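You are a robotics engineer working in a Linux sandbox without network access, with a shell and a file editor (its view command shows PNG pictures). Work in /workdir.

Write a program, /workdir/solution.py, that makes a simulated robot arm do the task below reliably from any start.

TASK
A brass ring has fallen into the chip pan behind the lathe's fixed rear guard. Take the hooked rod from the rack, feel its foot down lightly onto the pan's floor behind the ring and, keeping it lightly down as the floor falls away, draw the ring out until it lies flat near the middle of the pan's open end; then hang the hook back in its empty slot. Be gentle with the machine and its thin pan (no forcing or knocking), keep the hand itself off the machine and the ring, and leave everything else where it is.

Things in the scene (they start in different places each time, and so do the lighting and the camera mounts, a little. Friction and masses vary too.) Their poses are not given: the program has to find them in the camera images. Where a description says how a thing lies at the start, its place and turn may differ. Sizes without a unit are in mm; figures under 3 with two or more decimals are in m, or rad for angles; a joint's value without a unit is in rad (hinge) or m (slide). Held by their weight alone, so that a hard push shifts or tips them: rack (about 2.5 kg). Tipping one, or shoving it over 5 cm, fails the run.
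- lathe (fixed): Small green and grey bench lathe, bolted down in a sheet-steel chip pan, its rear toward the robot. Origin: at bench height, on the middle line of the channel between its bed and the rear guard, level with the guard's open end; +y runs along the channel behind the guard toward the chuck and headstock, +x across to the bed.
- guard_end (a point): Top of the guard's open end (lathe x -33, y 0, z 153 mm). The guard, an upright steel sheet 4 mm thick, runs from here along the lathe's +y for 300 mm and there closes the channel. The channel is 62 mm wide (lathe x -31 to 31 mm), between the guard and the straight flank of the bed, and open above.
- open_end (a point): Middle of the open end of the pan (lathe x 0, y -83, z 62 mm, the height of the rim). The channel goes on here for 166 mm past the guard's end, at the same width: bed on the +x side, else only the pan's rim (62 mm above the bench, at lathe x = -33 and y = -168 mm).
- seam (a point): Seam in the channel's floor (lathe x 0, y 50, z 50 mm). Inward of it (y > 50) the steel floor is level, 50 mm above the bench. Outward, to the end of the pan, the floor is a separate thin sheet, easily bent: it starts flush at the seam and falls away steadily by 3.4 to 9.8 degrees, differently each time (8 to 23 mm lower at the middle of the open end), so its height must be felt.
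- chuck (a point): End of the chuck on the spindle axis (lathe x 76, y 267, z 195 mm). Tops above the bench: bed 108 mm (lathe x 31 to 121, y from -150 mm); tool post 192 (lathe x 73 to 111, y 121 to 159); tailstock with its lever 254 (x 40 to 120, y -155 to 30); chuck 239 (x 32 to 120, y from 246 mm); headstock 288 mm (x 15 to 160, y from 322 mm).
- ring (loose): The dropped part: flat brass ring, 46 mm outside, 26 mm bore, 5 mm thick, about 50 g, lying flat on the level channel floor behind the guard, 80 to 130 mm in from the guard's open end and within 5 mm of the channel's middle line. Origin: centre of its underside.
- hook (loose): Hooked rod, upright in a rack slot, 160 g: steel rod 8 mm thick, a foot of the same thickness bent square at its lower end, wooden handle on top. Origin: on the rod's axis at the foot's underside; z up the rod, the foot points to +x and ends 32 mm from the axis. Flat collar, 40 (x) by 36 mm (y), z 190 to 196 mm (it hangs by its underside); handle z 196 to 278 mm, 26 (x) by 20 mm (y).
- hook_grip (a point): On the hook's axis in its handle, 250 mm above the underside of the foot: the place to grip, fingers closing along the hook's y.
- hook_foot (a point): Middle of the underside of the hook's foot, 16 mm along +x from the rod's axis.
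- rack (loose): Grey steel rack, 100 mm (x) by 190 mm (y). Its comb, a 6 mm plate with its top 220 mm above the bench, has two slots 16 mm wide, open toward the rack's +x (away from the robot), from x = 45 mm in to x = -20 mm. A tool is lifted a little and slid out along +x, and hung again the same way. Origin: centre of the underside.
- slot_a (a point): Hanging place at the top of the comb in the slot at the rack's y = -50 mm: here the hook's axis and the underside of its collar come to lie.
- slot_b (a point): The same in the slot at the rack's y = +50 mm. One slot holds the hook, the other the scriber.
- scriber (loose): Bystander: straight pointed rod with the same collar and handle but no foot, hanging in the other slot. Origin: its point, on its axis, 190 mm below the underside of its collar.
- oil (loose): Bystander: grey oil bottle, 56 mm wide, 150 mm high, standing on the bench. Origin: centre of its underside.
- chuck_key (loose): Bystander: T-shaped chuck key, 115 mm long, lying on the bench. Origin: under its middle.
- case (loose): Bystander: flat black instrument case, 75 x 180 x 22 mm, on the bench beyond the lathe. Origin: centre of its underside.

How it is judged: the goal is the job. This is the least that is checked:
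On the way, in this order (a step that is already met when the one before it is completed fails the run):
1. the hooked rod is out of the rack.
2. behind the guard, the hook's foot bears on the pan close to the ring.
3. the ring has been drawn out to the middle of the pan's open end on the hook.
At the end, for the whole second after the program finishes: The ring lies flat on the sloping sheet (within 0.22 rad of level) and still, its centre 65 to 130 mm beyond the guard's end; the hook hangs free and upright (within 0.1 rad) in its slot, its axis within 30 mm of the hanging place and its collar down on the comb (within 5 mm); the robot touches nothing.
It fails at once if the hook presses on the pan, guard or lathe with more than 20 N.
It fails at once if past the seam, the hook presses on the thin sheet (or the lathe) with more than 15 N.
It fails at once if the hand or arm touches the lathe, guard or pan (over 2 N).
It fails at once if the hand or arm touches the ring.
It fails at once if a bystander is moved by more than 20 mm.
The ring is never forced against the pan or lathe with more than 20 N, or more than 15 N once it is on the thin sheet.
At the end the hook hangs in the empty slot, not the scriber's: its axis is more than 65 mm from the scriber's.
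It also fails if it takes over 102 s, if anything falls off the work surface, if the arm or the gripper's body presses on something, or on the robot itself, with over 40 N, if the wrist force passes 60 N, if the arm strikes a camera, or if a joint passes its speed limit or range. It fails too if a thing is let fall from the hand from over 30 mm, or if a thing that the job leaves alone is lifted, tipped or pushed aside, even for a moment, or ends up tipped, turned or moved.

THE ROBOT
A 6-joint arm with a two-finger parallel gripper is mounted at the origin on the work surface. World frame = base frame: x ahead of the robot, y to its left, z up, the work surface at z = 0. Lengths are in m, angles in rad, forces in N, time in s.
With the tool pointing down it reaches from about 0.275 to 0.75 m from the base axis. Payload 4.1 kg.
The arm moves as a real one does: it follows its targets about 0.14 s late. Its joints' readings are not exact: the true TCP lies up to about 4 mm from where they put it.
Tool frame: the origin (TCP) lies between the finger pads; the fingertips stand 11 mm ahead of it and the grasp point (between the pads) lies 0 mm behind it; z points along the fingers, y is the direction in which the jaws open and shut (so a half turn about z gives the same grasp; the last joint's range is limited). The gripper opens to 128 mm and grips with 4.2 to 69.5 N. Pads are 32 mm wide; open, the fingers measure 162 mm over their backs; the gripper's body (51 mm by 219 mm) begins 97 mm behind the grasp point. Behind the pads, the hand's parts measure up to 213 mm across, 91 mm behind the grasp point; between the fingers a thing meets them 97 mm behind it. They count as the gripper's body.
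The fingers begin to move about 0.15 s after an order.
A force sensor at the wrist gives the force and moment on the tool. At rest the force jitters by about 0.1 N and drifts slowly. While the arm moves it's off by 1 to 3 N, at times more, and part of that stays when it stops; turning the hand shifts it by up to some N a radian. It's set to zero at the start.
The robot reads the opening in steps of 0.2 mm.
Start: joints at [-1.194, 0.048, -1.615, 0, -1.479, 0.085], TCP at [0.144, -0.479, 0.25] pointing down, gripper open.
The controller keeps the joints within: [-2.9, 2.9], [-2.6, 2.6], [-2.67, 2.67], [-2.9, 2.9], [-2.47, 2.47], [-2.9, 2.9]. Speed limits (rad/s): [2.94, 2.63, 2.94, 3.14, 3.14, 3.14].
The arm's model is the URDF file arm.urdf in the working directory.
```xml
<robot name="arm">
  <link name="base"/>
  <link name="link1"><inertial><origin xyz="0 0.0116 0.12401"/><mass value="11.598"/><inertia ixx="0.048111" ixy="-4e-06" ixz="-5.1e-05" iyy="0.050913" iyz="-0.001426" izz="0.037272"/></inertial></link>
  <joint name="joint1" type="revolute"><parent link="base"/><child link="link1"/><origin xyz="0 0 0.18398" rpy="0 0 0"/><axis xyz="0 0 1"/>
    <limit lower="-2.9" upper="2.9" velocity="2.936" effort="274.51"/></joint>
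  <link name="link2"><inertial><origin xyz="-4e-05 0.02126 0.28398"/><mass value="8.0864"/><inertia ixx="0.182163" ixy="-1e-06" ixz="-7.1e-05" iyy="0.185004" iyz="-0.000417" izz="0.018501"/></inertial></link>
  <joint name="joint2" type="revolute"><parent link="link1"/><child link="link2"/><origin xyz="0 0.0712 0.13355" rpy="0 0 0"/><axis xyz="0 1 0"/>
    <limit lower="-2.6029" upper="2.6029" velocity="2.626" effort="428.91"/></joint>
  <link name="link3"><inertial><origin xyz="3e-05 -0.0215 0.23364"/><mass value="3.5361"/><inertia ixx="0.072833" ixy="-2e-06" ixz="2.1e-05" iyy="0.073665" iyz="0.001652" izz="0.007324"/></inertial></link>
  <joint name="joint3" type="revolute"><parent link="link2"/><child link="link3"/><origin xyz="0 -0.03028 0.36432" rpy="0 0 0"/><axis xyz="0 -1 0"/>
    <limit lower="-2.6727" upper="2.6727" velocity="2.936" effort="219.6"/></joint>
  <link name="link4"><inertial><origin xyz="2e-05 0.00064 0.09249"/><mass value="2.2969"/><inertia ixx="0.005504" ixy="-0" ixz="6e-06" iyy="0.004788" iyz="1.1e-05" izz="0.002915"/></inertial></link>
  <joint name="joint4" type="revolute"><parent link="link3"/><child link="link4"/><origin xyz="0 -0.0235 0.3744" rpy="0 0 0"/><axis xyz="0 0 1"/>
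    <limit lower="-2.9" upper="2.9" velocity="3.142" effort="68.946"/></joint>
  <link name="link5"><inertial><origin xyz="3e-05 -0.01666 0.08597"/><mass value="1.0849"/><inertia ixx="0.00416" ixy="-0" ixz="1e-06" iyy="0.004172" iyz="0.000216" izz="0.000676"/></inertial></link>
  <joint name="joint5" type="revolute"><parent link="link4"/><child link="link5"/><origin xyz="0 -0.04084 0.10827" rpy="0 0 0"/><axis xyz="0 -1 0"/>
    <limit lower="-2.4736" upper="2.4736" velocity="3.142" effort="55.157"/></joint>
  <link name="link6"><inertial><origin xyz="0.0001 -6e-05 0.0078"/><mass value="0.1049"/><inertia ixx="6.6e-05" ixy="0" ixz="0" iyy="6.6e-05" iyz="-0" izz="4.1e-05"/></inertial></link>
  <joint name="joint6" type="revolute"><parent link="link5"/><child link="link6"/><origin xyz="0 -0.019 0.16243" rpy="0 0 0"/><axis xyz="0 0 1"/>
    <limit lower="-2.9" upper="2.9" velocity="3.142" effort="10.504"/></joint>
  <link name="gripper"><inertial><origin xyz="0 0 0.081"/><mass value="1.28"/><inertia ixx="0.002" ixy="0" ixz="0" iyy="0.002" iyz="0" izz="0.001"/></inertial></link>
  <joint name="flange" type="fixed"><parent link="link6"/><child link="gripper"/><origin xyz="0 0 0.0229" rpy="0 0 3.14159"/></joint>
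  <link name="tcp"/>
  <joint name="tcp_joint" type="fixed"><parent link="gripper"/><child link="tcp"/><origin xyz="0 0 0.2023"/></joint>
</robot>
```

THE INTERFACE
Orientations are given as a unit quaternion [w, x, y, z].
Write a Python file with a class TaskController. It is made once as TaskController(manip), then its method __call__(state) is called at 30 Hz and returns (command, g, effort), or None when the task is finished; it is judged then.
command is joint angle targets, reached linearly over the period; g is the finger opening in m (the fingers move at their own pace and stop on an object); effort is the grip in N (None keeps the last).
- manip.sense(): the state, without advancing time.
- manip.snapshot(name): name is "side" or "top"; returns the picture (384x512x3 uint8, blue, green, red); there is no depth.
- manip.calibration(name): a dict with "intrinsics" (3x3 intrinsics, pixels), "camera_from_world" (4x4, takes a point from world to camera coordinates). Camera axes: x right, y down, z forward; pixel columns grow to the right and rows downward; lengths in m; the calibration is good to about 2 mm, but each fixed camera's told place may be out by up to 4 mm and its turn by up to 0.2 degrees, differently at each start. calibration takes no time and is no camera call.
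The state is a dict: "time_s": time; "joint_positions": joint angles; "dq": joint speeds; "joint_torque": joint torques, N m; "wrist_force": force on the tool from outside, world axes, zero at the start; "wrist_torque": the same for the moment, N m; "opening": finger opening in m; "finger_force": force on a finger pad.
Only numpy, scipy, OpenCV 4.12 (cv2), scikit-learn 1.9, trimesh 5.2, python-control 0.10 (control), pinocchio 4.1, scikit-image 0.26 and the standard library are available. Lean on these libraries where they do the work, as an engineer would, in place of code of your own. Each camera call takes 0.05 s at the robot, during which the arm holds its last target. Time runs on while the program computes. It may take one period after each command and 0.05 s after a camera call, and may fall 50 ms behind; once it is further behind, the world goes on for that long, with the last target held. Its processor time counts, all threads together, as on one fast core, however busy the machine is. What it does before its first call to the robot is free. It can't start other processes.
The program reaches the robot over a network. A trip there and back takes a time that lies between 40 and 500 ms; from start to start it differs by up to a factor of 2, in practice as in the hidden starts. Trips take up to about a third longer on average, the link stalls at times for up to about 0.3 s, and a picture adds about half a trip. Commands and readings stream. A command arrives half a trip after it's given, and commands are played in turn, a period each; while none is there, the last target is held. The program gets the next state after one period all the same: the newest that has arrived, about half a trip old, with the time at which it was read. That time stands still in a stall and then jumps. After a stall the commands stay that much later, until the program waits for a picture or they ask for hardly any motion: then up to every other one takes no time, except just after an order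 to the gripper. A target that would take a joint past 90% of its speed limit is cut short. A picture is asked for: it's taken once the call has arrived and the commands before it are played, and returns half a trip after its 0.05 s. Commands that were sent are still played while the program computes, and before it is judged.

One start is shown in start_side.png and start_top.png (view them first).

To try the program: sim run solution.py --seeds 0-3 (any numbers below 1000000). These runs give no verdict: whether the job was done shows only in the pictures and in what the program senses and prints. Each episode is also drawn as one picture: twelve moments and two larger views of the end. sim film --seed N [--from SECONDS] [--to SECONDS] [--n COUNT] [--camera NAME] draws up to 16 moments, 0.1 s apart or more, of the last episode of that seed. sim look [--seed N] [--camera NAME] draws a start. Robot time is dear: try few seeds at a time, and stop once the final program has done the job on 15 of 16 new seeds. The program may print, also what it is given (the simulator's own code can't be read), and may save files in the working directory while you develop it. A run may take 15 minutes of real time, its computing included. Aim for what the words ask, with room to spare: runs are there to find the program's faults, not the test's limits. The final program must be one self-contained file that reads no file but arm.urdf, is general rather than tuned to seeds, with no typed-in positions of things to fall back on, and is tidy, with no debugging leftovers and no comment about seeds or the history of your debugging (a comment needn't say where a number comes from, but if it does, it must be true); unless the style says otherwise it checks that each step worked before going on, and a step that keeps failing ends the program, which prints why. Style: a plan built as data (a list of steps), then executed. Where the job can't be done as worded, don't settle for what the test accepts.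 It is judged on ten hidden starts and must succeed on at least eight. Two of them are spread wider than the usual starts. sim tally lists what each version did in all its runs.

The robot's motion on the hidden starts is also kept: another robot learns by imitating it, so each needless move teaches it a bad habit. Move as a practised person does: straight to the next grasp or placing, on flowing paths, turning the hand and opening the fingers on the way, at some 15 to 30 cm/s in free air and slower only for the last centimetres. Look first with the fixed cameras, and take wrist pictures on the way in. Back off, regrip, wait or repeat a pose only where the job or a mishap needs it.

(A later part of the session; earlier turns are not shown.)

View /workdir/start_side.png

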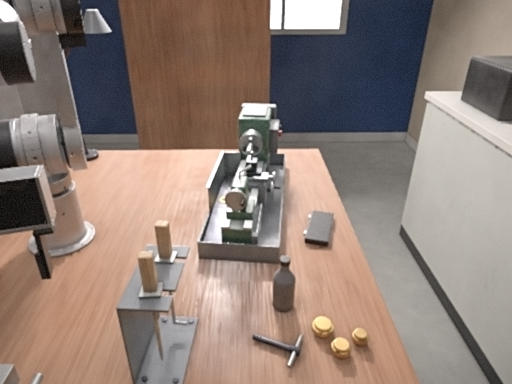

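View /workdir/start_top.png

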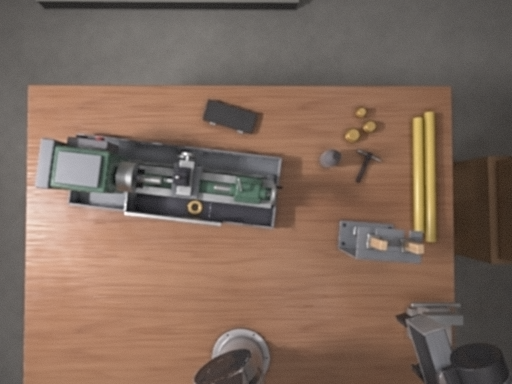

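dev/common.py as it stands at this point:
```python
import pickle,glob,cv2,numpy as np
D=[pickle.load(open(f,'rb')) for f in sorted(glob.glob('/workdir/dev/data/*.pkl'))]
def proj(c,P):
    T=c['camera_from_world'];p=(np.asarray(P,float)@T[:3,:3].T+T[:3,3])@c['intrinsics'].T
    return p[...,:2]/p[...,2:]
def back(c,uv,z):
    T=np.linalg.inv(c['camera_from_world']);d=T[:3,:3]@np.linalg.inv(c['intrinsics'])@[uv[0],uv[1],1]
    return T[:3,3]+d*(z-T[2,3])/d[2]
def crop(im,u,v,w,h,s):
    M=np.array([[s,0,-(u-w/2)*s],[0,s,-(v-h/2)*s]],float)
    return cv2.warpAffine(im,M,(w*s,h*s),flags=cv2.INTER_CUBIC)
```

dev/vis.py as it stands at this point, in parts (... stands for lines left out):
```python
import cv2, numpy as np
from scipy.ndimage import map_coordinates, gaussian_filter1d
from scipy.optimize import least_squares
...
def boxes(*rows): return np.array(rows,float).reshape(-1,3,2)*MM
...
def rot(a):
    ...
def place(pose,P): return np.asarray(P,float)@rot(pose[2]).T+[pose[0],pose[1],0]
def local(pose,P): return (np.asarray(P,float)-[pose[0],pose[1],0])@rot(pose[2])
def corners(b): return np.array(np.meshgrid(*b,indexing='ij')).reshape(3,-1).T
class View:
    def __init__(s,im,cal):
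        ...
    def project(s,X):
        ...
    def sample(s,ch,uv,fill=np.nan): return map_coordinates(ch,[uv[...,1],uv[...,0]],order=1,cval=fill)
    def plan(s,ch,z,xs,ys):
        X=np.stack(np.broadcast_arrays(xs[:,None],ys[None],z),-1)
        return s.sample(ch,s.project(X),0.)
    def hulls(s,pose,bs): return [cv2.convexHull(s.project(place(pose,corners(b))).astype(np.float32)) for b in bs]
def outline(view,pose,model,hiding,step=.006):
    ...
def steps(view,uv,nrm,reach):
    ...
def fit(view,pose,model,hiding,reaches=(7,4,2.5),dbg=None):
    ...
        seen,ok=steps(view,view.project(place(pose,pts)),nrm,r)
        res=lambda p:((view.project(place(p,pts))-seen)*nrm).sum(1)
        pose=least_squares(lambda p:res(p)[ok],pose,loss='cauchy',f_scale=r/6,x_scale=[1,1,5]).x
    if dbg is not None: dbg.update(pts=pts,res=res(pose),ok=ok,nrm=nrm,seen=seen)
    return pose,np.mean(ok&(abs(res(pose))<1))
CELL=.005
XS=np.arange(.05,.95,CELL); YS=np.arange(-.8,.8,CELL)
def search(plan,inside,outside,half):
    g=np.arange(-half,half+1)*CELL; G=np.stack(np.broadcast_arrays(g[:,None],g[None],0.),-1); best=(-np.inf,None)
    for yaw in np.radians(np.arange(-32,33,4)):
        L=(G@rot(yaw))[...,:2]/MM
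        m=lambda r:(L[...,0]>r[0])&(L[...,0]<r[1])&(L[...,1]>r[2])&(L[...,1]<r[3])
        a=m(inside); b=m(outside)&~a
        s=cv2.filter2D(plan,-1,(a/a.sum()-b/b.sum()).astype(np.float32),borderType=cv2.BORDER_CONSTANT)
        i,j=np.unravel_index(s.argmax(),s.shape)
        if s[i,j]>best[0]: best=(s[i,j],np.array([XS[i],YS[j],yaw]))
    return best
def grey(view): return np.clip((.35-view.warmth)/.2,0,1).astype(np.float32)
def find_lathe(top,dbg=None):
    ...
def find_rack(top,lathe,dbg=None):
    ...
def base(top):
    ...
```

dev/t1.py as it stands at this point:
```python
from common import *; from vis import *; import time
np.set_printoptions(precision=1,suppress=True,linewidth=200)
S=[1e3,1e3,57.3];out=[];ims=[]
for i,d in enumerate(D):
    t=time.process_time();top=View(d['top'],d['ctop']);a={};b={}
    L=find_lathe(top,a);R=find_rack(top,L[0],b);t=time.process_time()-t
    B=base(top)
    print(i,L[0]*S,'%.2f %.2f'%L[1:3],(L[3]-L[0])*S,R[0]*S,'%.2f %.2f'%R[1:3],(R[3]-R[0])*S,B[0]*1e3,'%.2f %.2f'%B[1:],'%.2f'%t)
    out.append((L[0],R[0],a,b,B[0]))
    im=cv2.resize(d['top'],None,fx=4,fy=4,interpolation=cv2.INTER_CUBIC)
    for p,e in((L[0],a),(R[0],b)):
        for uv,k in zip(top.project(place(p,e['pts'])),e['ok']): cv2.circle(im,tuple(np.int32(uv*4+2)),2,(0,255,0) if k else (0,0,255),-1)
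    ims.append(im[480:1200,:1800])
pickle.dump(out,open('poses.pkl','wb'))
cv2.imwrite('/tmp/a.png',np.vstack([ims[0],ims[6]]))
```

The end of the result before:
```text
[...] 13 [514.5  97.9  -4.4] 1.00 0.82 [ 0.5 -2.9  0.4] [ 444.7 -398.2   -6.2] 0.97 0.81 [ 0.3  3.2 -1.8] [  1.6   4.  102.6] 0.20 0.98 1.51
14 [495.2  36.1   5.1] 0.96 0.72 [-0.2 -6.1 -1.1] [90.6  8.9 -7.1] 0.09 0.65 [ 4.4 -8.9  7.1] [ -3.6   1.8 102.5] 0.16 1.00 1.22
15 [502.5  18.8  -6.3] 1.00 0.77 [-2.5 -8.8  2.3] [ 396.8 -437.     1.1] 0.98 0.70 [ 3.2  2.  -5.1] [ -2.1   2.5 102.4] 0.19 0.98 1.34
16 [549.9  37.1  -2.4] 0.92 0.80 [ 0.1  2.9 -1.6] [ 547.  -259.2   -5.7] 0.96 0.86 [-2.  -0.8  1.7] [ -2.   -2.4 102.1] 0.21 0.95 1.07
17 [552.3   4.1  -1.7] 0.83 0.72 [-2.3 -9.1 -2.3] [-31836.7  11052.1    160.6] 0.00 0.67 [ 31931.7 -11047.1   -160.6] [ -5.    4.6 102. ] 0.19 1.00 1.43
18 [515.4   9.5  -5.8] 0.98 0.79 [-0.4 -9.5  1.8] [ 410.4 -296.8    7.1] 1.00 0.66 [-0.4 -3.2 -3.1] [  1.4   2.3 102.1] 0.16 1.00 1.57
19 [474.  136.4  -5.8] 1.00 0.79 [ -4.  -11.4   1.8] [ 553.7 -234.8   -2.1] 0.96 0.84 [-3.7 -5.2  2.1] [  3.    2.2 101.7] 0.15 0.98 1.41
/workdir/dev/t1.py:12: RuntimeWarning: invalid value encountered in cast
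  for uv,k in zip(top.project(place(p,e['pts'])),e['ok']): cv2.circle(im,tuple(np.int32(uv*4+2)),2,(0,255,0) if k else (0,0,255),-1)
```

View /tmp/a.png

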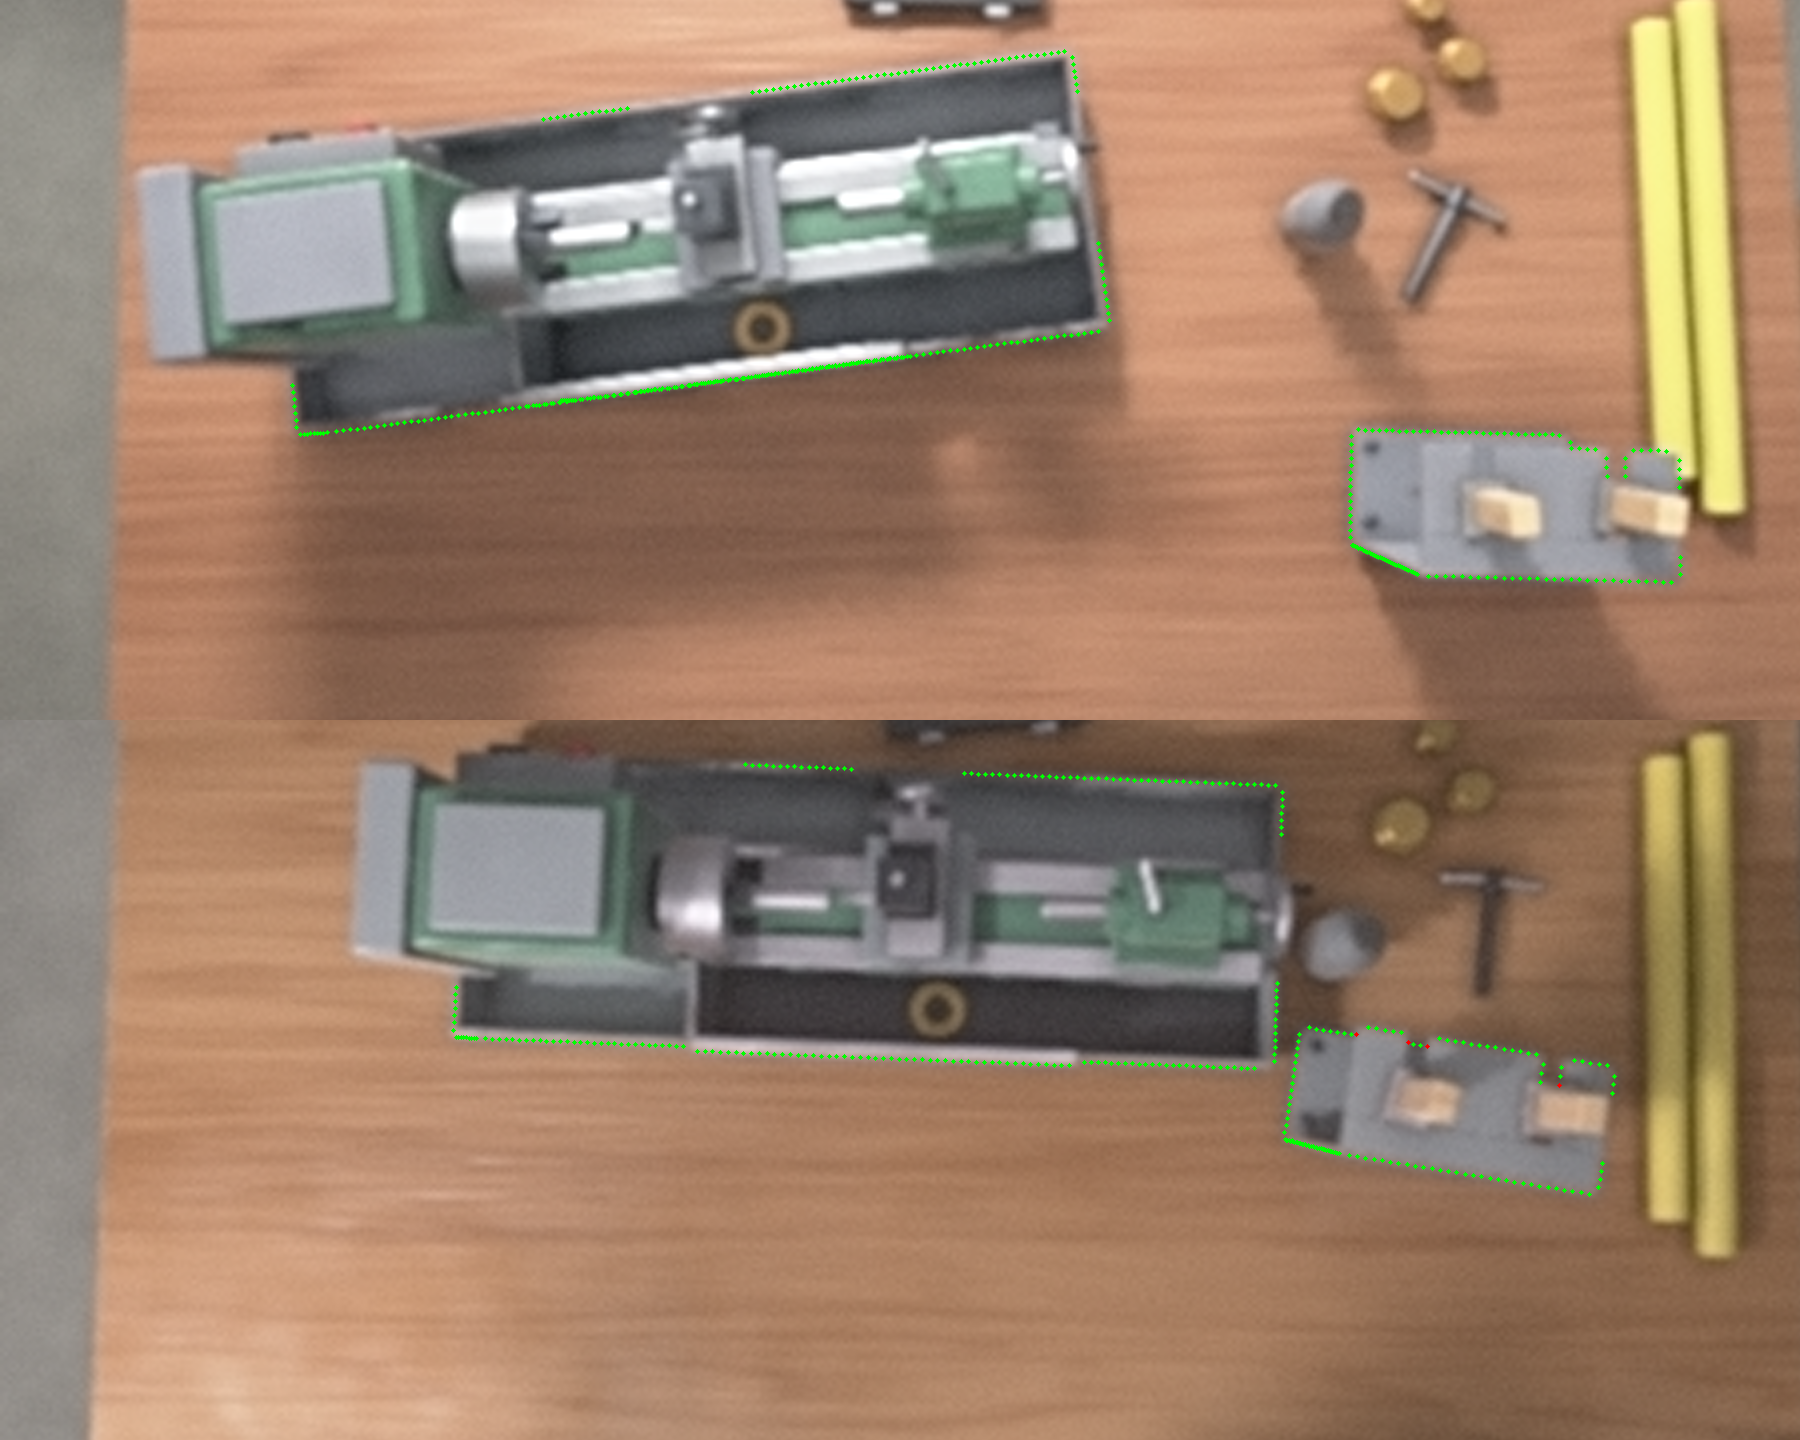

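```bash
cd /workdir/dev; python - <<'E'
import re
s=open('vis.py').read()
s=s.replace("return s.sample(ch,s.project(X),0.)","return s.sample(ch,s.project(X),0.)")
s=s.replace("def search(plan,inside,outside,half):","def search(plan,inside,outside,half,lo=.3,hi=.78):")
s=s.replace("        i,j=np.unravel","        r=np.hypot(XS[:,None],YS); s[(r<lo)|(r>hi)]=-9\n        i,j=np.unravel")
open('vis.py','w').write(s)
E
python t1.py | cut -c1-150 | sed -n '10,11p;15p;18p'
cat > t2.py <<'E'
from common import *; from vis import *
np.set_printoptions(precision=1,suppress=True,linewidth=200)
O=pickle.load(open('poses.pkl','rb'));ims=[];im2=[]
for i,(d,o) in enumerate(zip(D,O)):
    side=View(d['side'],d['cside']);top=View(d['top'],d['ctop'])
    R=o[1]-[o[4][0],o[4][1],0]
    g=np.stack(np.broadcast_arrays(np.arange(-30,60,.5)[None],np.arange(100,-100,-.5)[:,None],34.),-1)*MM
    uv=side.project(place(R,g)).astype(np.float32)
    m=cv2.remap(d['side'],uv[...,0],uv[...,1],cv2.INTER_CUBIC)
    for y in(100,300): cv2.circle(m,(60,y),2,(0,0,255),-1)
    cv2.putText(m,str(i),(5,20),0,.7,(0,255,255),2);ims.append(m)
    g=np.stack(np.broadcast_arrays(np.arange(-45,45,.5)[None],np.arange(100,-100,-.5)[:,None],308.),-1)*MM
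    uv=top.project(place(o[1],g)).astype(np.float32)
    m=cv2.remap(d['top'],uv[...,0],uv[...,1],cv2.INTER_CUBIC)
    for y in(100,300): cv2.rectangle(m,(90-26,y-20),(90+26,y+20),(0,0,255),1)
    im2.append(m)
cv2.imwrite('/tmp/a.png',np.vstack([np.hstack(ims[:10]),np.hstack(ims[10:])]))
cv2.imwrite('/tmp/b.png',np.vstack([np.hstack(im2[:10]),np.hstack(im2[10:])]))
# residual by edge
for k,nm in((2,'lathe'),(3,'rack')):
    acc={}
    for o in O:
        e=o[k]
        for X,r,ok,n in zip(e['pts'],e['res'],e['ok'],e['nrm']):
            if not ok or abs(r)>1.5: continue
            ax=0 if abs(n[1])>abs(n[0]) else 1
            acc.setdefault((ax,round(X[ax]*1e3),round(X[2]*1e3/50)*50),[]).append(r)
    print(nm,{k:(round(np.mean(v),2),len(v)) for k,v in sorted(acc.items()) if len(v)>30})
E
python t2.py | sed 's/np.float64//g'
```

View /tmp/a.png

View /tmp/b.png

```text
9 [565.9 -58.6  -3.6] 0.92 0.82 [-0.9 -6.4 -0.4] [ 365.4 -405.3   -4.2] 1.00 0.66 [-0.4  0.3 -3.8] [ -0.5  -2.5 101.9] 0.19 0.95 1.29
10 [521.3   9.7  -4.9] 0.97 0.83 [-1.3 -4.7  0.9] [ 148.1 3124.9   -2.7] 0.00 0.64 [  -53.1 -3834.9     2.7] [ -0.3   1.7 102.2] 0.16 1.00 1.56
14 [495.2  36.1   5.1] 0.96 0.72 [-0.2 -6.1 -1.1] [ 109.5 -667.5   19.8] 0.09 0.64 [-14.5 -42.5 -19.8] [ -3.6   1.8 102.5] 0.16 1.00 1.77
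17 [552.3   4.1  -1.7] 0.83 0.72 [-2.3 -9.1 -2.3] [ 373.7 -313.6   -7.1] 0.99 0.66 [ 1.3 -6.4 -4.9] [ -5.    4.6 102. ] 0.19 1.00 1.44
lathe {(0, -39, 150): ((-0.17), 980), (0, -35, 0): ((-0.04), 353), (0, -35, 50): ((-0.17), 982), (0, -35, 100): ((0.06), 40), (0, 205, 50): ((-0.61), 1162), (1, -170, 50): ((-0.09), 392), (1, 520, 50): ((-0.57), 126)}
rack {(0, -50, 0): ((0.47), 60), (0, -50, 50): ((0.23), 115), (0, -50, 100): ((0.1), 112), (0, -50, 150): ((0.06), 112), (0, -50, 200): ((-0.18), 1178), (0, 45, 200): ((-0.3), 219), (0, 50, 0): ((-0.42), 448), (1, -95, 0): ((0.27), 35), (1, -95, 200): ((-0.2), 168), (1, -58, 200): ((0.49), 49), (1, -42, 200): ((0.4), 42), (1, 95, 0): ((-0.28), 296), (1, 95, 50): ((-0.04), 32), (1, 95, 100): ((-0.02), 32), (1, 95, 150): ((0.11), 32)}
```

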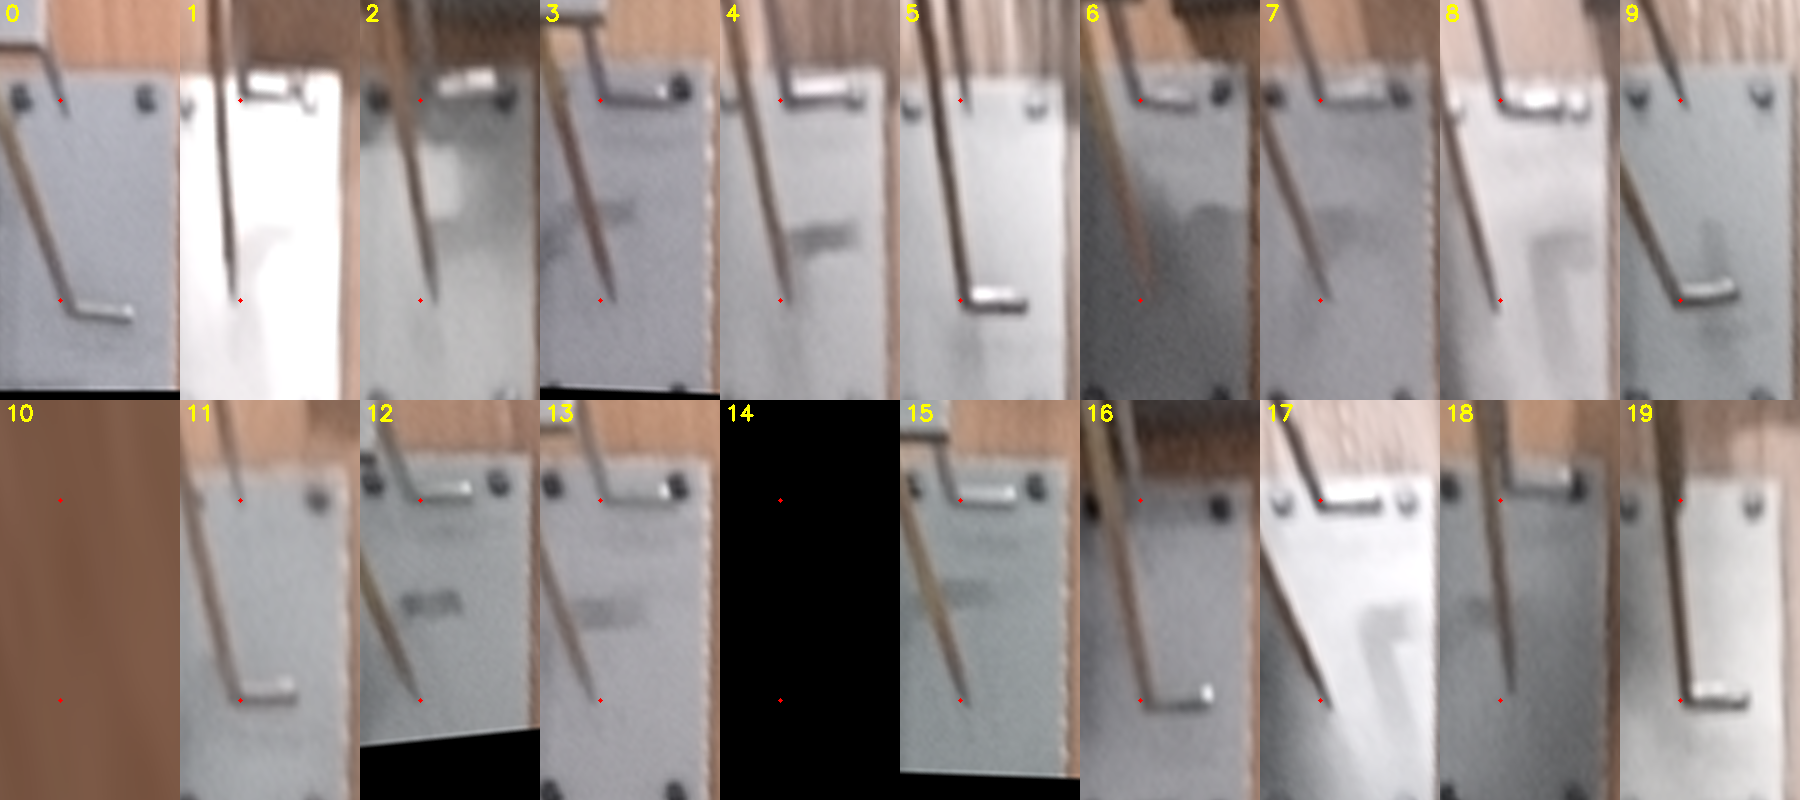

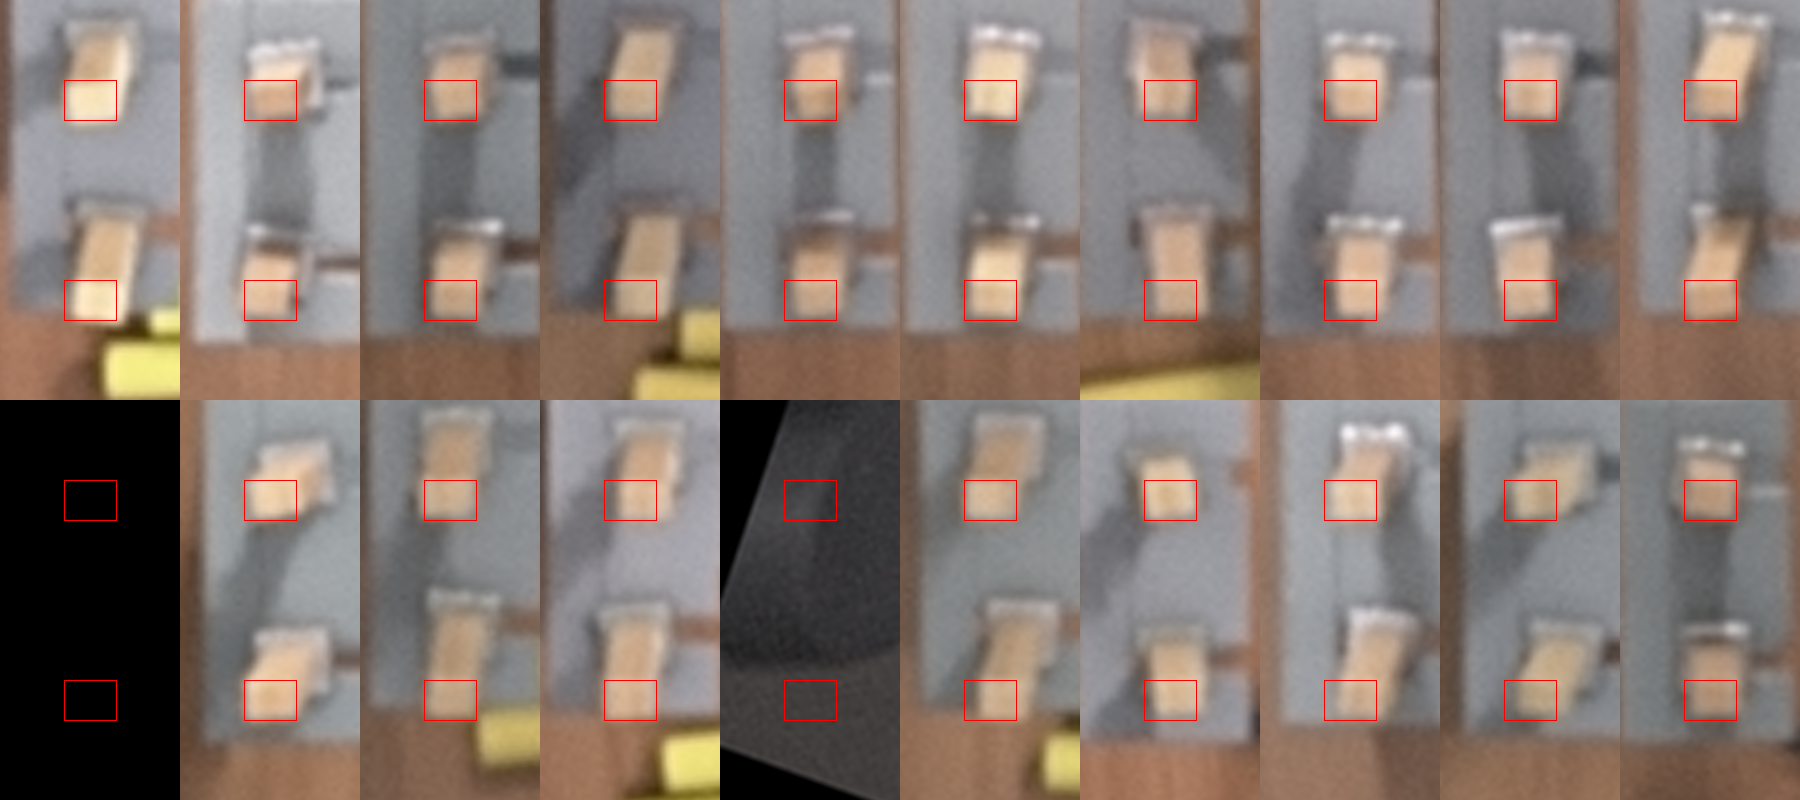

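```bash
cd /workdir/dev; cat > p1.py <<'E'
"""Draw a brass ring out from behind a lathe's guard with a hooked rod, then hang the rod up.

The fixed cameras give the poses of lathe, rack, hook and ring. From these a plan is built as a
list of steps, which a small executor plays at 30 Hz. Contact with the pan is found and kept with
the wrist force sensor.
"""
from dataclasses import dataclass

import cv2
import numpy as np
import pinocchio as pin
from scipy.ndimage import gaussian_filter, gaussian_filter1d, map_coordinates
from scipy.optimize import least_squares
from scipy.sparse.csgraph import dijkstra
from scipy.spatial.transform import Rotation, Slerp
from skimage.feature import peak_local_max

MM = 1e-3
DT = 1 / 30
UP = np.array([0.0, 0.0, 1.0])


class Failure(Exception):
    """A step that did not work; the text says why."""


# ---------------------------------------------------------------- geometry

def boxes(*rows):
    """Boxes from rows (x0, x1, y0, y1, z0, z1) in mm."""
    return np.array(rows, float).reshape(-1, 3, 2) * MM


def corners(box):
    return np.array(np.meshgrid(*box, indexing="ij")).reshape(3, -1).T


def turn(yaw):
    c, s = np.cos(yaw), np.sin(yaw)
    return np.array([[c, -s, 0], [s, c, 0], [0, 0, 1]])


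@dataclass
class Frame:
    """An upright frame at bench height."""
    x: float
    y: float
    yaw: float

    def world(self, points):
        return np.asarray(points, float) @ turn(self.yaw).T + [self.x, self.y, 0]

    def local(self, points):
        return (np.asarray(points, float) - [self.x, self.y, 0]) @ turn(self.yaw)

    def axis(self, index):
        return turn(self.yaw)[:, index]


# Lathe frame: pan and guard as outlined from above, and the tall parts that hide that outline.
PAN_OUTLINE = boxes((-35, 206.5, -170, 521.5, 0, 62), (-39, -31, 0, 304, 147, 153))
PAN_HIDDEN_BY = boxes((10, 215, 300, 530, 0, 290), (35, 130, -200, 30, 108, 254),
                      (60, 215, 100, 180, 108, 192))
FLOOR_Z, SEAM_Y = 50 * MM, 50 * MM
SLOPE_MIN, SLOPE_MAX = np.tan(np.radians([3.4, 9.8]))
RING_RADIUS, RING_BORE_RADIUS, RING_THICKNESS = 23 * MM, 13 * MM, 5 * MM

# Rack frame: base, back wall and comb, and the two tools standing out of it.
RACK_OUTLINE = boxes((-50, 50, -95, 95, 0, 8), (-50, -44, -95, 95, 0, 220),
                     (-50, -20, -95, 95, 214, 220), (-20, 45, -95, -58, 214, 220),
                     (-20, 45, -42, 42, 214, 220), (-20, 45, 58, 95, 214, 220))
RACK_HIDDEN_BY = boxes((-20, 20, -68, -32, 220, 308), (-20, 20, 32, 68, 220, 308))
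SLOTS_Y = (-50 * MM, 50 * MM)

# Hook frame: origin on the rod's axis at the foot's underside.
ROD_RADIUS, FOOT_MIDDLE, GRIP_HEIGHT = 4 * MM, 14 * MM, 250 * MM
HANDLE_THICKNESS = 20 * MM
HANGING_Z = 30 * MM
HANGING_HANDLE = boxes((-13, 13, -10, 10, 226, 308))

BASE_RADIUS, BASE_EDGE_Z = 102 * MM, 6 * MM


# ---------------------------------------------------------------- vision

class View:
    """One picture with its calibration. Wood and brass are warm in colour, steel is not."""

    def __init__(self, picture, calibration, offset=(0, 0, 0)):
        self.matrix = calibration["intrinsics"] @ calibration["camera_from_world"][:3]
        self.offset = np.asarray(offset, float)
        picture = picture.astype(np.float32)
        self.light = cv2.cvtColor(picture, cv2.COLOR_BGR2GRAY)
        self.chroma = picture[..., 2] - picture[..., 0]
        self.warmth = self.chroma / (cv2.GaussianBlur(self.light, (0, 0), 1) + 15)

    def project(self, points):
        p = (points + self.offset) @ self.matrix[:, :3].T + self.matrix[:, 3]
        return p[..., :2] / p[..., 2:]

    def hulls(self, frame, model):
        return [cv2.convexHull(self.project(frame.world(corners(b))).astype(np.float32))
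                for b in model]

    @staticmethod
    def sample(channel, pixels, outside=np.nan):
        return map_coordinates(channel, [pixels[..., 1], pixels[..., 0]], order=1, cval=outside)


def grid(xs, ys, z):
    return np.stack(np.broadcast_arrays(xs[:, None], ys[None, :], z), -1)


def outline(view, frame, model, hidden_by=()):
    """Model points on the visible silhouette, and its outward normals in the picture."""
    cover = np.zeros([2 * n for n in view.light.shape], np.uint8)
    for hull in view.hulls(frame, model) + view.hulls(frame, hidden_by):
        cv2.fillConvexPoly(cover, np.round(hull * 32).astype(np.int32), 1, shift=4)
    points, normals = [], []
    for box in model:
        ends = corners(box)
        pixels = view.project(frame.world(ends))
        order = cv2.convexHull(pixels.astype(np.float32), returnPoints=False).ravel()
        for i, j in zip(order, np.roll(order, -1)):
            along = pixels[j] - pixels[i]
            length = np.linalg.norm(along)
            if length > 4:
                normal = np.array([along[1], -along[0]]) / length
                normal *= np.sign(normal @ (pixels[i] - pixels.mean(0)))
                points.extend(np.linspace(ends[i], ends[j], int(length / 1.5) + 1)[1:-1])
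                normals.extend([normal] * (len(points) - len(normals)))
    points, normals = np.reshape(points, (-1, 3)), np.reshape(normals, (-1, 2))
    pixels = view.project(frame.world(points))
    free = np.all([view.sample(cover, 2 * (pixels + k * normals), 1) == 0 for k in (1, 3)], 0)
    return points[free], normals[free]


def warm_edges(view, pixels, normals, reach):
    """Along each normal, the steepest rise from grey to warm within reach, and if there is one."""
    steps = np.arange(-reach - 2, reach + 2.01, 0.25)
    profiles = view.sample(view.chroma, pixels[:, None] + steps[:, None] * normals[:, None])
    rise = np.nan_to_num(gaussian_filter1d(profiles, 2, axis=1, order=1))[:, 8:-8]
    steps = steps[8:-8]
    at, peak = rise.argmax(1), rise.max(1)
    weight = np.clip(rise - 0.6 * peak[:, None], 0, None) * (abs(steps - steps[at, None]) < 2) + 1e-9
    found = (peak > 1) & (at > 0) & (at < len(steps) - 1)
    return pixels + normals * (weight @ steps / weight.sum(1))[:, None], found


def fit_edges(view, place, guess, normals, reach):
    """Parameters that put the points place(parameters) on edges, and the share that agree."""
    seen, found = warm_edges(view, view.project(place(guess)), normals, reach)
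    if found.sum() < 10:
        return np.asarray(guess, float), 0.0

    def miss(parameters):
        return ((view.project(place(parameters)) - seen) * normals).sum(1)[found]

    fit = least_squares(miss, guess, loss="cauchy", f_scale=reach / 6, x_scale="jac",
                        ftol=1e-4, max_nfev=15)
    return fit.x, np.sum(abs(fit.fun) < 1) / len(found)


def camera_offset(top):
    """How far the top camera misplaces the robot's round base, which stands at the origin."""
    angles = np.radians(np.arange(-120, 70, 3.0))
    spokes = np.stack([np.cos(angles), np.sin(angles), 0 * angles], 1)

    def rim(circle):
        return spokes * circle[2] + [circle[0], circle[1], BASE_EDGE_Z]

    circle = np.array([0, 0, BASE_RADIUS])
    normals = top.project(rim(circle + MM * UP)) - top.project(rim(circle))
    normals /= np.linalg.norm(normals, axis=1, keepdims=True)
    for reach in (5, 3):
        circle, support = fit_edges(top, rim, circle, normals, reach)
    trusted = support > 0.6 and np.hypot(*circle[:2]) < 12 * MM
    return np.array([circle[0], circle[1], 0]) if trusted else np.zeros(3)


def grey_patches(top, grey, z, inside, border):
    """Frames within the arm's reach, best first, that are grey inside and warm on the border."""
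    cell = 8 * MM
    xs, ys = np.arange(0, 1, cell), np.arange(-0.8, 0.8, cell)
    plan = top.sample(grey, top.project(grid(xs, ys, z)), 1)
    half = int(np.hypot(*abs(border[0, :2]).max(1)) / cell)
    span = np.arange(-half, half + 1) * cell
    yaws = np.radians(np.arange(-35, 36, 5))
    scores = []
    for yaw in yaws:
        points = (grid(span, span, 0.0) @ turn(yaw))[..., :2]
        a, b = [np.all((points > r[0, :2, 0]) & (points < r[0, :2, 1]), -1) for r in (inside, border)]
        b &= ~a
        scores.append(cv2.filter2D(plan, -1, (a / a.sum() - b / b.sum()).astype(np.float32)))
    radius = np.hypot(xs[:, None], ys)
    best = np.max(scores, 0) * ((radius > 0.25) & (radius < 0.8))
    return [Frame(xs[i], ys[j], yaws[np.argmax([s[i, j] for s in scores])])
            for i, j in peak_local_max(best, min_distance=4, num_peaks=6)]


def fit_outline(top, name, candidates, model, hidden_by):
    """The first candidate frame from which the model settles on the picture's edges."""
    for frame in candidates:
        for reach in (7, 4, 2.5):
            points, normals = outline(top, frame, model, hidden_by)
            pose, support = fit_edges(top, lambda p: Frame(*p).world(points),
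                                      [frame.x, frame.y, frame.yaw], normals, reach)
            frame = Frame(*pose)
        if support > 0.7:
            return frame
    raise Failure(f"the {name} was not found in the top picture")


def find_lathe_and_rack(top):
    grey = np.clip((0.35 - top.warmth) / 0.2, 0, 1)
    candidates = grey_patches(top, grey, 62 * MM, boxes((-35, 205, -170, 330, 0, 0)),
                              boxes((-65, 235, -200, 330, 0, 0)))
    lathe = fit_outline(top, "lathe", candidates, PAN_OUTLINE, PAN_HIDDEN_BY)
    for hull in top.hulls(lathe, [PAN_OUTLINE[0], PAN_HIDDEN_BY[0]]):
        cv2.fillConvexPoly(grey, np.round(hull).astype(np.int32), 0)
    candidates = grey_patches(top, grey, 220 * MM, boxes((-50, 50, -95, 110, 0, 0)),
                              boxes((-75, 75, -120, 110, 0, 0)))
    return lathe, fit_outline(top, "rack", candidates, RACK_OUTLINE, RACK_HIDDEN_BY)


def floor_height(y, slope=(SLOPE_MIN + SLOPE_MAX) / 2):
    return FLOOR_Z - slope * np.maximum(SEAM_Y - y, 0)


def find_ring(top, lathe):
    """The ring's centre (x, y) in the lathe's frame: the warm annulus in the channel."""
    xs, ys = np.arange(-40, 41) * MM, np.arange(-175, 290) * MM
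    floor = grid(xs, ys, floor_height(ys)[None, :] + RING_THICKNESS)
    plan = top.sample(top.chroma, top.project(lathe.world(floor)), 0)
    span = np.arange(-27, 28) * MM
    radius = np.hypot(span[:, None], span)
    annulus = gaussian_filter(((radius > RING_BORE_RADIUS) & (radius < RING_RADIUS)) * 1.0, 3)
    match = cv2.matchTemplate(plan, annulus.astype(np.float32), cv2.TM_CCOEFF_NORMED)
    i, j = np.unravel_index(match.argmax(), match.shape)
    DBG['ring']=match[i,j]
    if match[i, j] < 0.55:
        raise Failure("the ring was not found in the channel")
    return np.array([xs[i + 27], ys[j + 27]])


def handle_x(top, rack, slot_y):
    """How far along its slot a tool hangs, from the flanks of its warm handle."""
    def tool(x):
        return Frame(*rack.world([x[0], slot_y, 0])[:2], rack.yaw)

    points, normals = outline(top, tool([0]), HANGING_HANDLE)
    x, _ = fit_edges(top, lambda x: tool(x).world(points), [0.0], -normals, 3)
    return float(np.clip(x[0], -12 * MM, 12 * MM))


def foot_evidence(side, rack, x, slot_y):
    """Contrast of a foot-like streak at a tool's lower end, and the streak's turn in the rack."""
    along, across = np.arange(7, 28) * MM, np.arange(-14, 14.1, 0.5) * MM
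    patch = grid(along, across, HANGING_Z + ROD_RADIUS)
    yaws = np.radians(np.arange(-14, 14.1, 1))
    contrast = []
    for yaw in yaws:
        pixels = side.project(rack.world(patch @ turn(yaw).T + [x, slot_y, 0]))
        profile = np.log(side.sample(side.light, pixels) + 20).mean(0)
        bend = gaussian_filter1d(profile, 3, order=2, mode="nearest")
        contrast.append(100 * np.sqrt(np.mean(bend ** 2)))
    DBG.setdefault('c',[]).append(contrast)
    return np.max(contrast), yaws[np.argmax(contrast)]
DBG={}
E
cat > t3.py <<'E'
from common import *; from p1 import *; import time
np.set_printoptions(precision=1,suppress=True,linewidth=200)
truth='abbbbabbbab abbbbabba'.replace(' ','')
rs=[];bed=[]
for i,d in enumerate(D):
    t=time.process_time();top=View(d['top'],d['ctop']);side=View(d['side'],d['cside'])
    top.offset=camera_offset(top);L,R=find_lathe_and_rack(top);r=find_ring(top,L)
    hx=[handle_x(top,R,y) for y in SLOTS_Y];ev=[foot_evidence(side,R,x,y) for x,y in zip(hx,SLOTS_Y)]
    t=time.process_time()-t;rs.append(r)
    xs=np.arange(-50,50,.5)*MM
    pr=top.sample(top.light,top.project(L.world(grid(xs,np.arange(20,70)*MM,.108)))).mean(1);g=np.gradient(pr);m=(xs>.02)&(xs<.04);bed.append(xs[m][g[m].argmax()])
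    print(i,top.offset[:2]*1e3,np.array([L.x*1e3,L.y*1e3,L.yaw*57.3,R.x*1e3,R.y*1e3,R.yaw*57.3]),r*1e3,'%.2f'%DBG['ring'],np.array(hx)*1e3,truth[i],['%.2f %.0f'%(a,b*57.3) for a,b in ev],'%.2f'%t)
print(np.mean(rs,0)*1e3,np.array(bed)*1e3)
E
OMP_NUM_THREADS=1 python t3.py
```

```text
0 [-2.2  6.9] [ 583.3   46.8    6.2  421.4 -433.2   -2.5] [  3. 123.] 0.85 [3.8 1.4] a ['0.34 -7', '0.07 9'] 0.70
1 [2.9 3. ] [ 496.3  104.7   -6.6  464.1 -235.5    6.1] [  6. 113.] 0.85 [-3.1  2.1] b ['0.04 14', '0.35 8'] 0.76
2 [4.9 1.1] [ 490.1   44.8   -5.6  478.  -251.4   -1.2] [ 5. 92.] 0.85 [2.8 3.2] b ['0.04 14', '0.30 11'] 0.73
3 [-0.4  2.8] [ 504.2  104.9   -3.3  424.4 -418.6   -0.7] [  2. 102.] 0.86 [2.6 1.9] b ['0.04 -1', '0.24 -5'] 0.74
4 [-2.3  2. ] [ 554.9    8.1   -6.   492.6 -330.6   -1.6] [  2. 122.] 0.85 [4.  3.2] b ['0.03 14', '0.43 4'] 0.69
5 [-0.7 -2. ] [ 561.6   32.2    1.1  493.5 -291.8   -1.3] [  3. 106.] 0.86 [2.  3.4] a ['0.60 -1', '0.10 3'] 0.69
6 [-2.4 -3.6] [ 596.8 -100.    -1.6  531.1 -389.8   -8.3] [  4. 115.] 0.85 [ 2.6 -1.9] b ['0.04 -2', '0.29 -7'] 0.67
7 [5.2 3.3] [ 561.4   68.8    3.7  475.7 -274.    -8.8] [  8. 124.] 0.85 [2.9 3.3] b ['0.03 -4', '0.21 0'] 0.76
8 [-0.6  0.2] [ 574.9   37.3    3.9  502.3 -264.    -5.6] [  2. 105.] 0.85 [-2.1  2.2] b ['0.03 -6', '0.37 0'] 0.75
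9 [-0.4 -2.6] [ 566.   -56.3   -3.6  365.7 -402.6   -4.1] [ 6. 82.] 0.86 [-0.1  3.4] a ['0.48 8', '0.04 14'] 0.71
10 [-0.3  1.7] [ 521.3    7.9   -4.9  378.4 -319.6    1.4] [ -1. 117.] 0.84 [0.8 4.1] b ['0.03 -6', '0.36 1'] 0.73
Traceback (most recent call last):
  File "/workdir/dev/t3.py", line 7, in <module>
    top.offset=camera_offset(top);L,R=find_lathe_and_rack(top);r=find_ring(top,L)
                                      ~~~~~~~~~~~~~~~~~~~^^^^^
  File "/workdir/dev/p1.py", line 223, in find_lathe_and_rack
    return lathe, fit_outline(top, "rack", candidates, RACK_OUTLINE, RACK_HIDDEN_BY)
                  ~~~~~~~~~~~^^^^^^^^^^^^^^^^^^^^^^^^^^^^^^^^^^^^^^^^^^^^^^^^^^^^^^^
  File "/workdir/dev/p1.py", line 211, in fit_outline
    raise Failure(f"the {name} was not found in the top picture")
p1.Failure: the rack was not found in the top picture
```

```bash
cd /workdir/dev; cat > t4.py <<'E'
from common import *; import p1; from p1 import *
def fo(top,name,c,model,hid):
    for frame in c:
        s=[np.round([frame.x*1e3,frame.y*1e3,frame.yaw*57.3])]
        for reach in (7, 4, 2.5):
            points, normals = outline(top, frame, model, hid)
            pose, support = fit_edges(top, lambda p: Frame(*p).world(points),[frame.x, frame.y, frame.yaw], normals, reach)
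            frame = Frame(*pose); s+=[np.round(pose*[1e3,1e3,57.3]),round(support,2)]
        print(name,*s)
        if support>.7: return frame
p1.fit_outline=fo
for i in (11,14,17,18):
    d=D[i];top=View(d['top'],d['ctop']);find_lathe_and_rack(top)
E
python t4.py
```

```text
lathe [472. 104.  -5.] [470. 110.  -6.] 0.96 [470. 110.  -6.] 0.95 [471. 110.  -6.] 0.95
rack [ 384. -256.    0.] [ 379. -250.    3.] 0.99 [ 379. -250.    3.] 0.99 [ 379. -250.    3.] 0.99
lathe [496.  24.   5.] [495.  36.   5.] 0.97 [495.  36.   5.] 0.99 [495.  36.   5.] 0.99
rack [ 368. -392.    0.] [ 371. -384.    3.] 0.97 [ 371. -384.    3.] 1.0 [ 370. -385.    3.] 1.0
lathe [552.  -8.   0.] [552.  -8.   0.] 0.33 [552.  -8.   0.] 0.33 [552.  -8.   0.] 0.36
lathe [568. 296.   0.] [562. 306.  -4.] 0.39 [562. 308.  -4.] 0.39 [562. 308.  -4.] 0.38
lathe [ 320. -272.  -35.] [ 352. -260.  -33.] 0.07 [ 354. -260.  -33.] 0.06 [ 353. -263.  -32.] 0.07
lathe [656. -16.  20.] [657. -12.  20.] 0.08 [655. -15.  19.] 0.09 [654. -14.  18.] 0.11
lathe [ 280. -440.   10.] [ 236. -424.    3.] 0.07 [ 228. -412.    1.] 0.05 [ 213. -391.   -5.] 0.06
lathe [ 288. -480.   10.] [ 288. -480.   10.] 0.0 [ 288. -480.   10.] 0.0 [ 288. -480.   10.] 0.0
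Traceback (most recent call last):
  File "/workdir/dev/t4.py", line 13, in <module>
    d=D[i];top=View(d['top'],d['ctop']);find_lathe_and_rack(top)
                                        ~~~~~~~~~~~~~~~~~~~^^^^^
  File "/workdir/dev/p1.py", line 219, in find_lathe_and_rack
    for hull in top.hulls(lathe, [PAN_OUTLINE[0], PAN_HIDDEN_BY[0]]):
                ~~~~~~~~~^^^^^^^^^^^^^^^^^^^^^^^^^^^^^^^^^^^^^^^^^^^
  File "/workdir/dev/p1.py", line 102, in hulls
    return [cv2.convexHull(self.project(frame.world(corners(b))).astype(np.float32))
                                        ^^^^^^^^^^^
AttributeError: 'NoneType' object has no attribute 'world'
```

```bash
cd /workdir/dev; python - <<'E'
s=open('p1.py').read()
a=s.index("    def miss(parameters)");b=s.index("def camera_offset")
s=s[:a]+'''    def miss(change):
        return ((view.project(place(guess + change)) - seen) * normals).sum(1)[found]

    fit = least_squares(miss, np.zeros(len(guess)), loss="soft_l1", f_scale=0.3, x_scale=0.01,
                        ftol=1e-4)
    return guess + fit.x, np.sum(abs(fit.fun) < 1) / len(found)


'''+s[b:]
s=s.replace('''    seen, found = warm_edges(view, view.project(place(guess)), normals, reach)
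    if found.sum() < 10:
        return np.asarray(guess, float), 0.0''','''    guess = np.asarray(guess, float)
    seen, found = warm_edges(view, view.project(place(guess)), normals, reach)
    if found.sum() < 6:
        return guess, 0.0''')
s=s.replace('''    floor = grid(xs, ys, floor_height(ys)[None, :] + RING_THICKNESS)
    plan = top.sample(top.chroma, top.project(lathe.world(floor)), 0)
''','''    floor = grid(xs, ys, floor_height(ys)[None, :] + RING_THICKNESS)
    plan = top.sample(top.chroma, top.project(lathe.world(floor)), 0)
''')
s=s.replace("cv2.TM_CCOEFF_NORMED)","cv2.TM_CCOEFF_NORMED,\n                              mask=(radius < span[-1]).astype(np.float32))")
open('p1.py','w').write(s)
E
OMP_NUM_THREADS=1 python t3.py
```

```text
0 [-2.1  6.9] [ 583.3   46.8    6.2  421.3 -433.3   -2.5] [  3. 123.] 0.80 [3.8 1.3] a ['0.34 -7', '0.07 10'] 0.82
1 [2.9 2.9] [ 496.5  104.7   -6.6  464.1 -235.2    6.1] [  6. 113.] 0.79 [-3.6  1.9] b ['0.04 14', '0.36 7'] 0.81
2 [5. 1.] [ 490.    44.9   -5.6  478.1 -251.4   -1.2] [ 5. 92.] 0.82 [2.7 3.3] b ['0.04 14', '0.31 11'] 0.71
3 [-0.4  2.8] [ 504.2  104.9   -3.2  424.5 -418.7   -0.7] [  2. 102.] 0.83 [4.5 1.7] b ['0.03 1', '0.24 -5'] 0.60
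4 [-2.4  2. ] [ 554.9    8.1   -6.   492.7 -330.6   -1.6] [  2. 122.] 0.81 [3.9 4.8] b ['0.03 14', '0.42 4'] 0.70
5 [-0.7 -2. ] [ 561.5   32.2    1.1  493.5 -291.7   -1.3] [  3. 106.] 0.83 [2.  2.8] a ['0.60 -1', '0.10 3'] 0.81
6 [-2.3 -3.6] [ 596.8 -100.    -1.5  531.1 -389.8   -8.4] [  4. 115.] 0.82 [ 5.1 -2. ] b ['0.04 0', '0.29 -7'] 0.74
7 [5.2 3.3] [ 561.3   68.8    3.7  476.  -274.1   -8.8] [  8. 124.] 0.80 [4.7 3.7] b ['0.03 -4', '0.20 -1'] 0.73
8 [-0.6  0.2] [ 575.    37.3    3.9  502.4 -264.1   -5.6] [  2. 105.] 0.82 [-2.2  2.1] b ['0.03 -5', '0.37 0'] 0.85
9 [-0.4 -2.6] [ 566.   -56.3   -3.6  365.7 -402.6   -4.1] [ 6. 82.] 0.83 [-0.3  3.3] a ['0.48 8', '0.04 14'] 0.69
10 [-0.3  1.7] [ 521.4    7.9   -4.9  378.4 -319.6    1.4] [ -1. 117.] 0.79 [2. 3.] b ['0.03 -1', '0.36 1'] 0.83
11 [-6.1 -1.3] [ 476.5  111.2   -6.4  384.8 -248.7    3. ] [ 8. 86.] 0.75 [-0.9  2.2] a ['0.23 2', '0.05 14'] 0.75
12 [2.  1.4] [ 558.4   27.5   -3.4  425.9 -451.5   -6.7] [  8. 113.] 0.77 [-0.1 -1.9] b ['nan -14', '0.26 0'] 0.79
13 [1.7 4. ] [ 512.7   94.1   -4.5  442.7 -402.4   -6. ] [  1. 115.] 0.85 [-1.5  5.8] b ['0.03 -4', '0.16 -9'] 0.76
14 [-3.6  1.8] [ 499.    34.1    5.1  374.1 -386.4    2.9] [  4. 120.] 0.81 [2.8 2.6] b ['0.03 5', '0.31 -5'] 0.64
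15 [-2.2  2.5] [ 504.5   16.4   -6.3  398.9 -439.6    1.2] [  0. 117.] 0.78 [ 4.8 -0.5] b ['0.04 8', '0.31 -3'] 0.74
16 [-1.9 -2.4] [ 552.    39.2   -2.3  548.6 -256.8   -5.6] [ -1. 125.] 0.78 [ 3.9 -0.4] a ['0.23 5', '0.10 7'] 0.70
17 [-4.9  4.6] [ 557.5   -0.5   -1.6  378.6 -318.2   -7. ] [  1. 104.] 0.72 [4.7 1.8] b ['0.04 -14', '0.38 4'] 0.72
18 [1.4 2.3] [ 513.4    7.    -5.9  408.8 -298.7    7.2] [  4. 114.] 0.80 [3.5 3.5] b ['0.03 -9', '0.18 -4'] 0.72
19 [3.  2.2] [ 470.3  133.9   -5.9  550.4 -236.6   -1.6] [  5. 121.] 0.85 [2.4 0.8] a ['0.42 -3', '0.10 6'] 0.76
[  3.5 110.8] [34.  33.  33.5 32.5 33.5 32.  32.  33.  32.5 32.5 34.  34.5 33.5 33.5 33.5 34.  33.  32.  33.  34.5]
```

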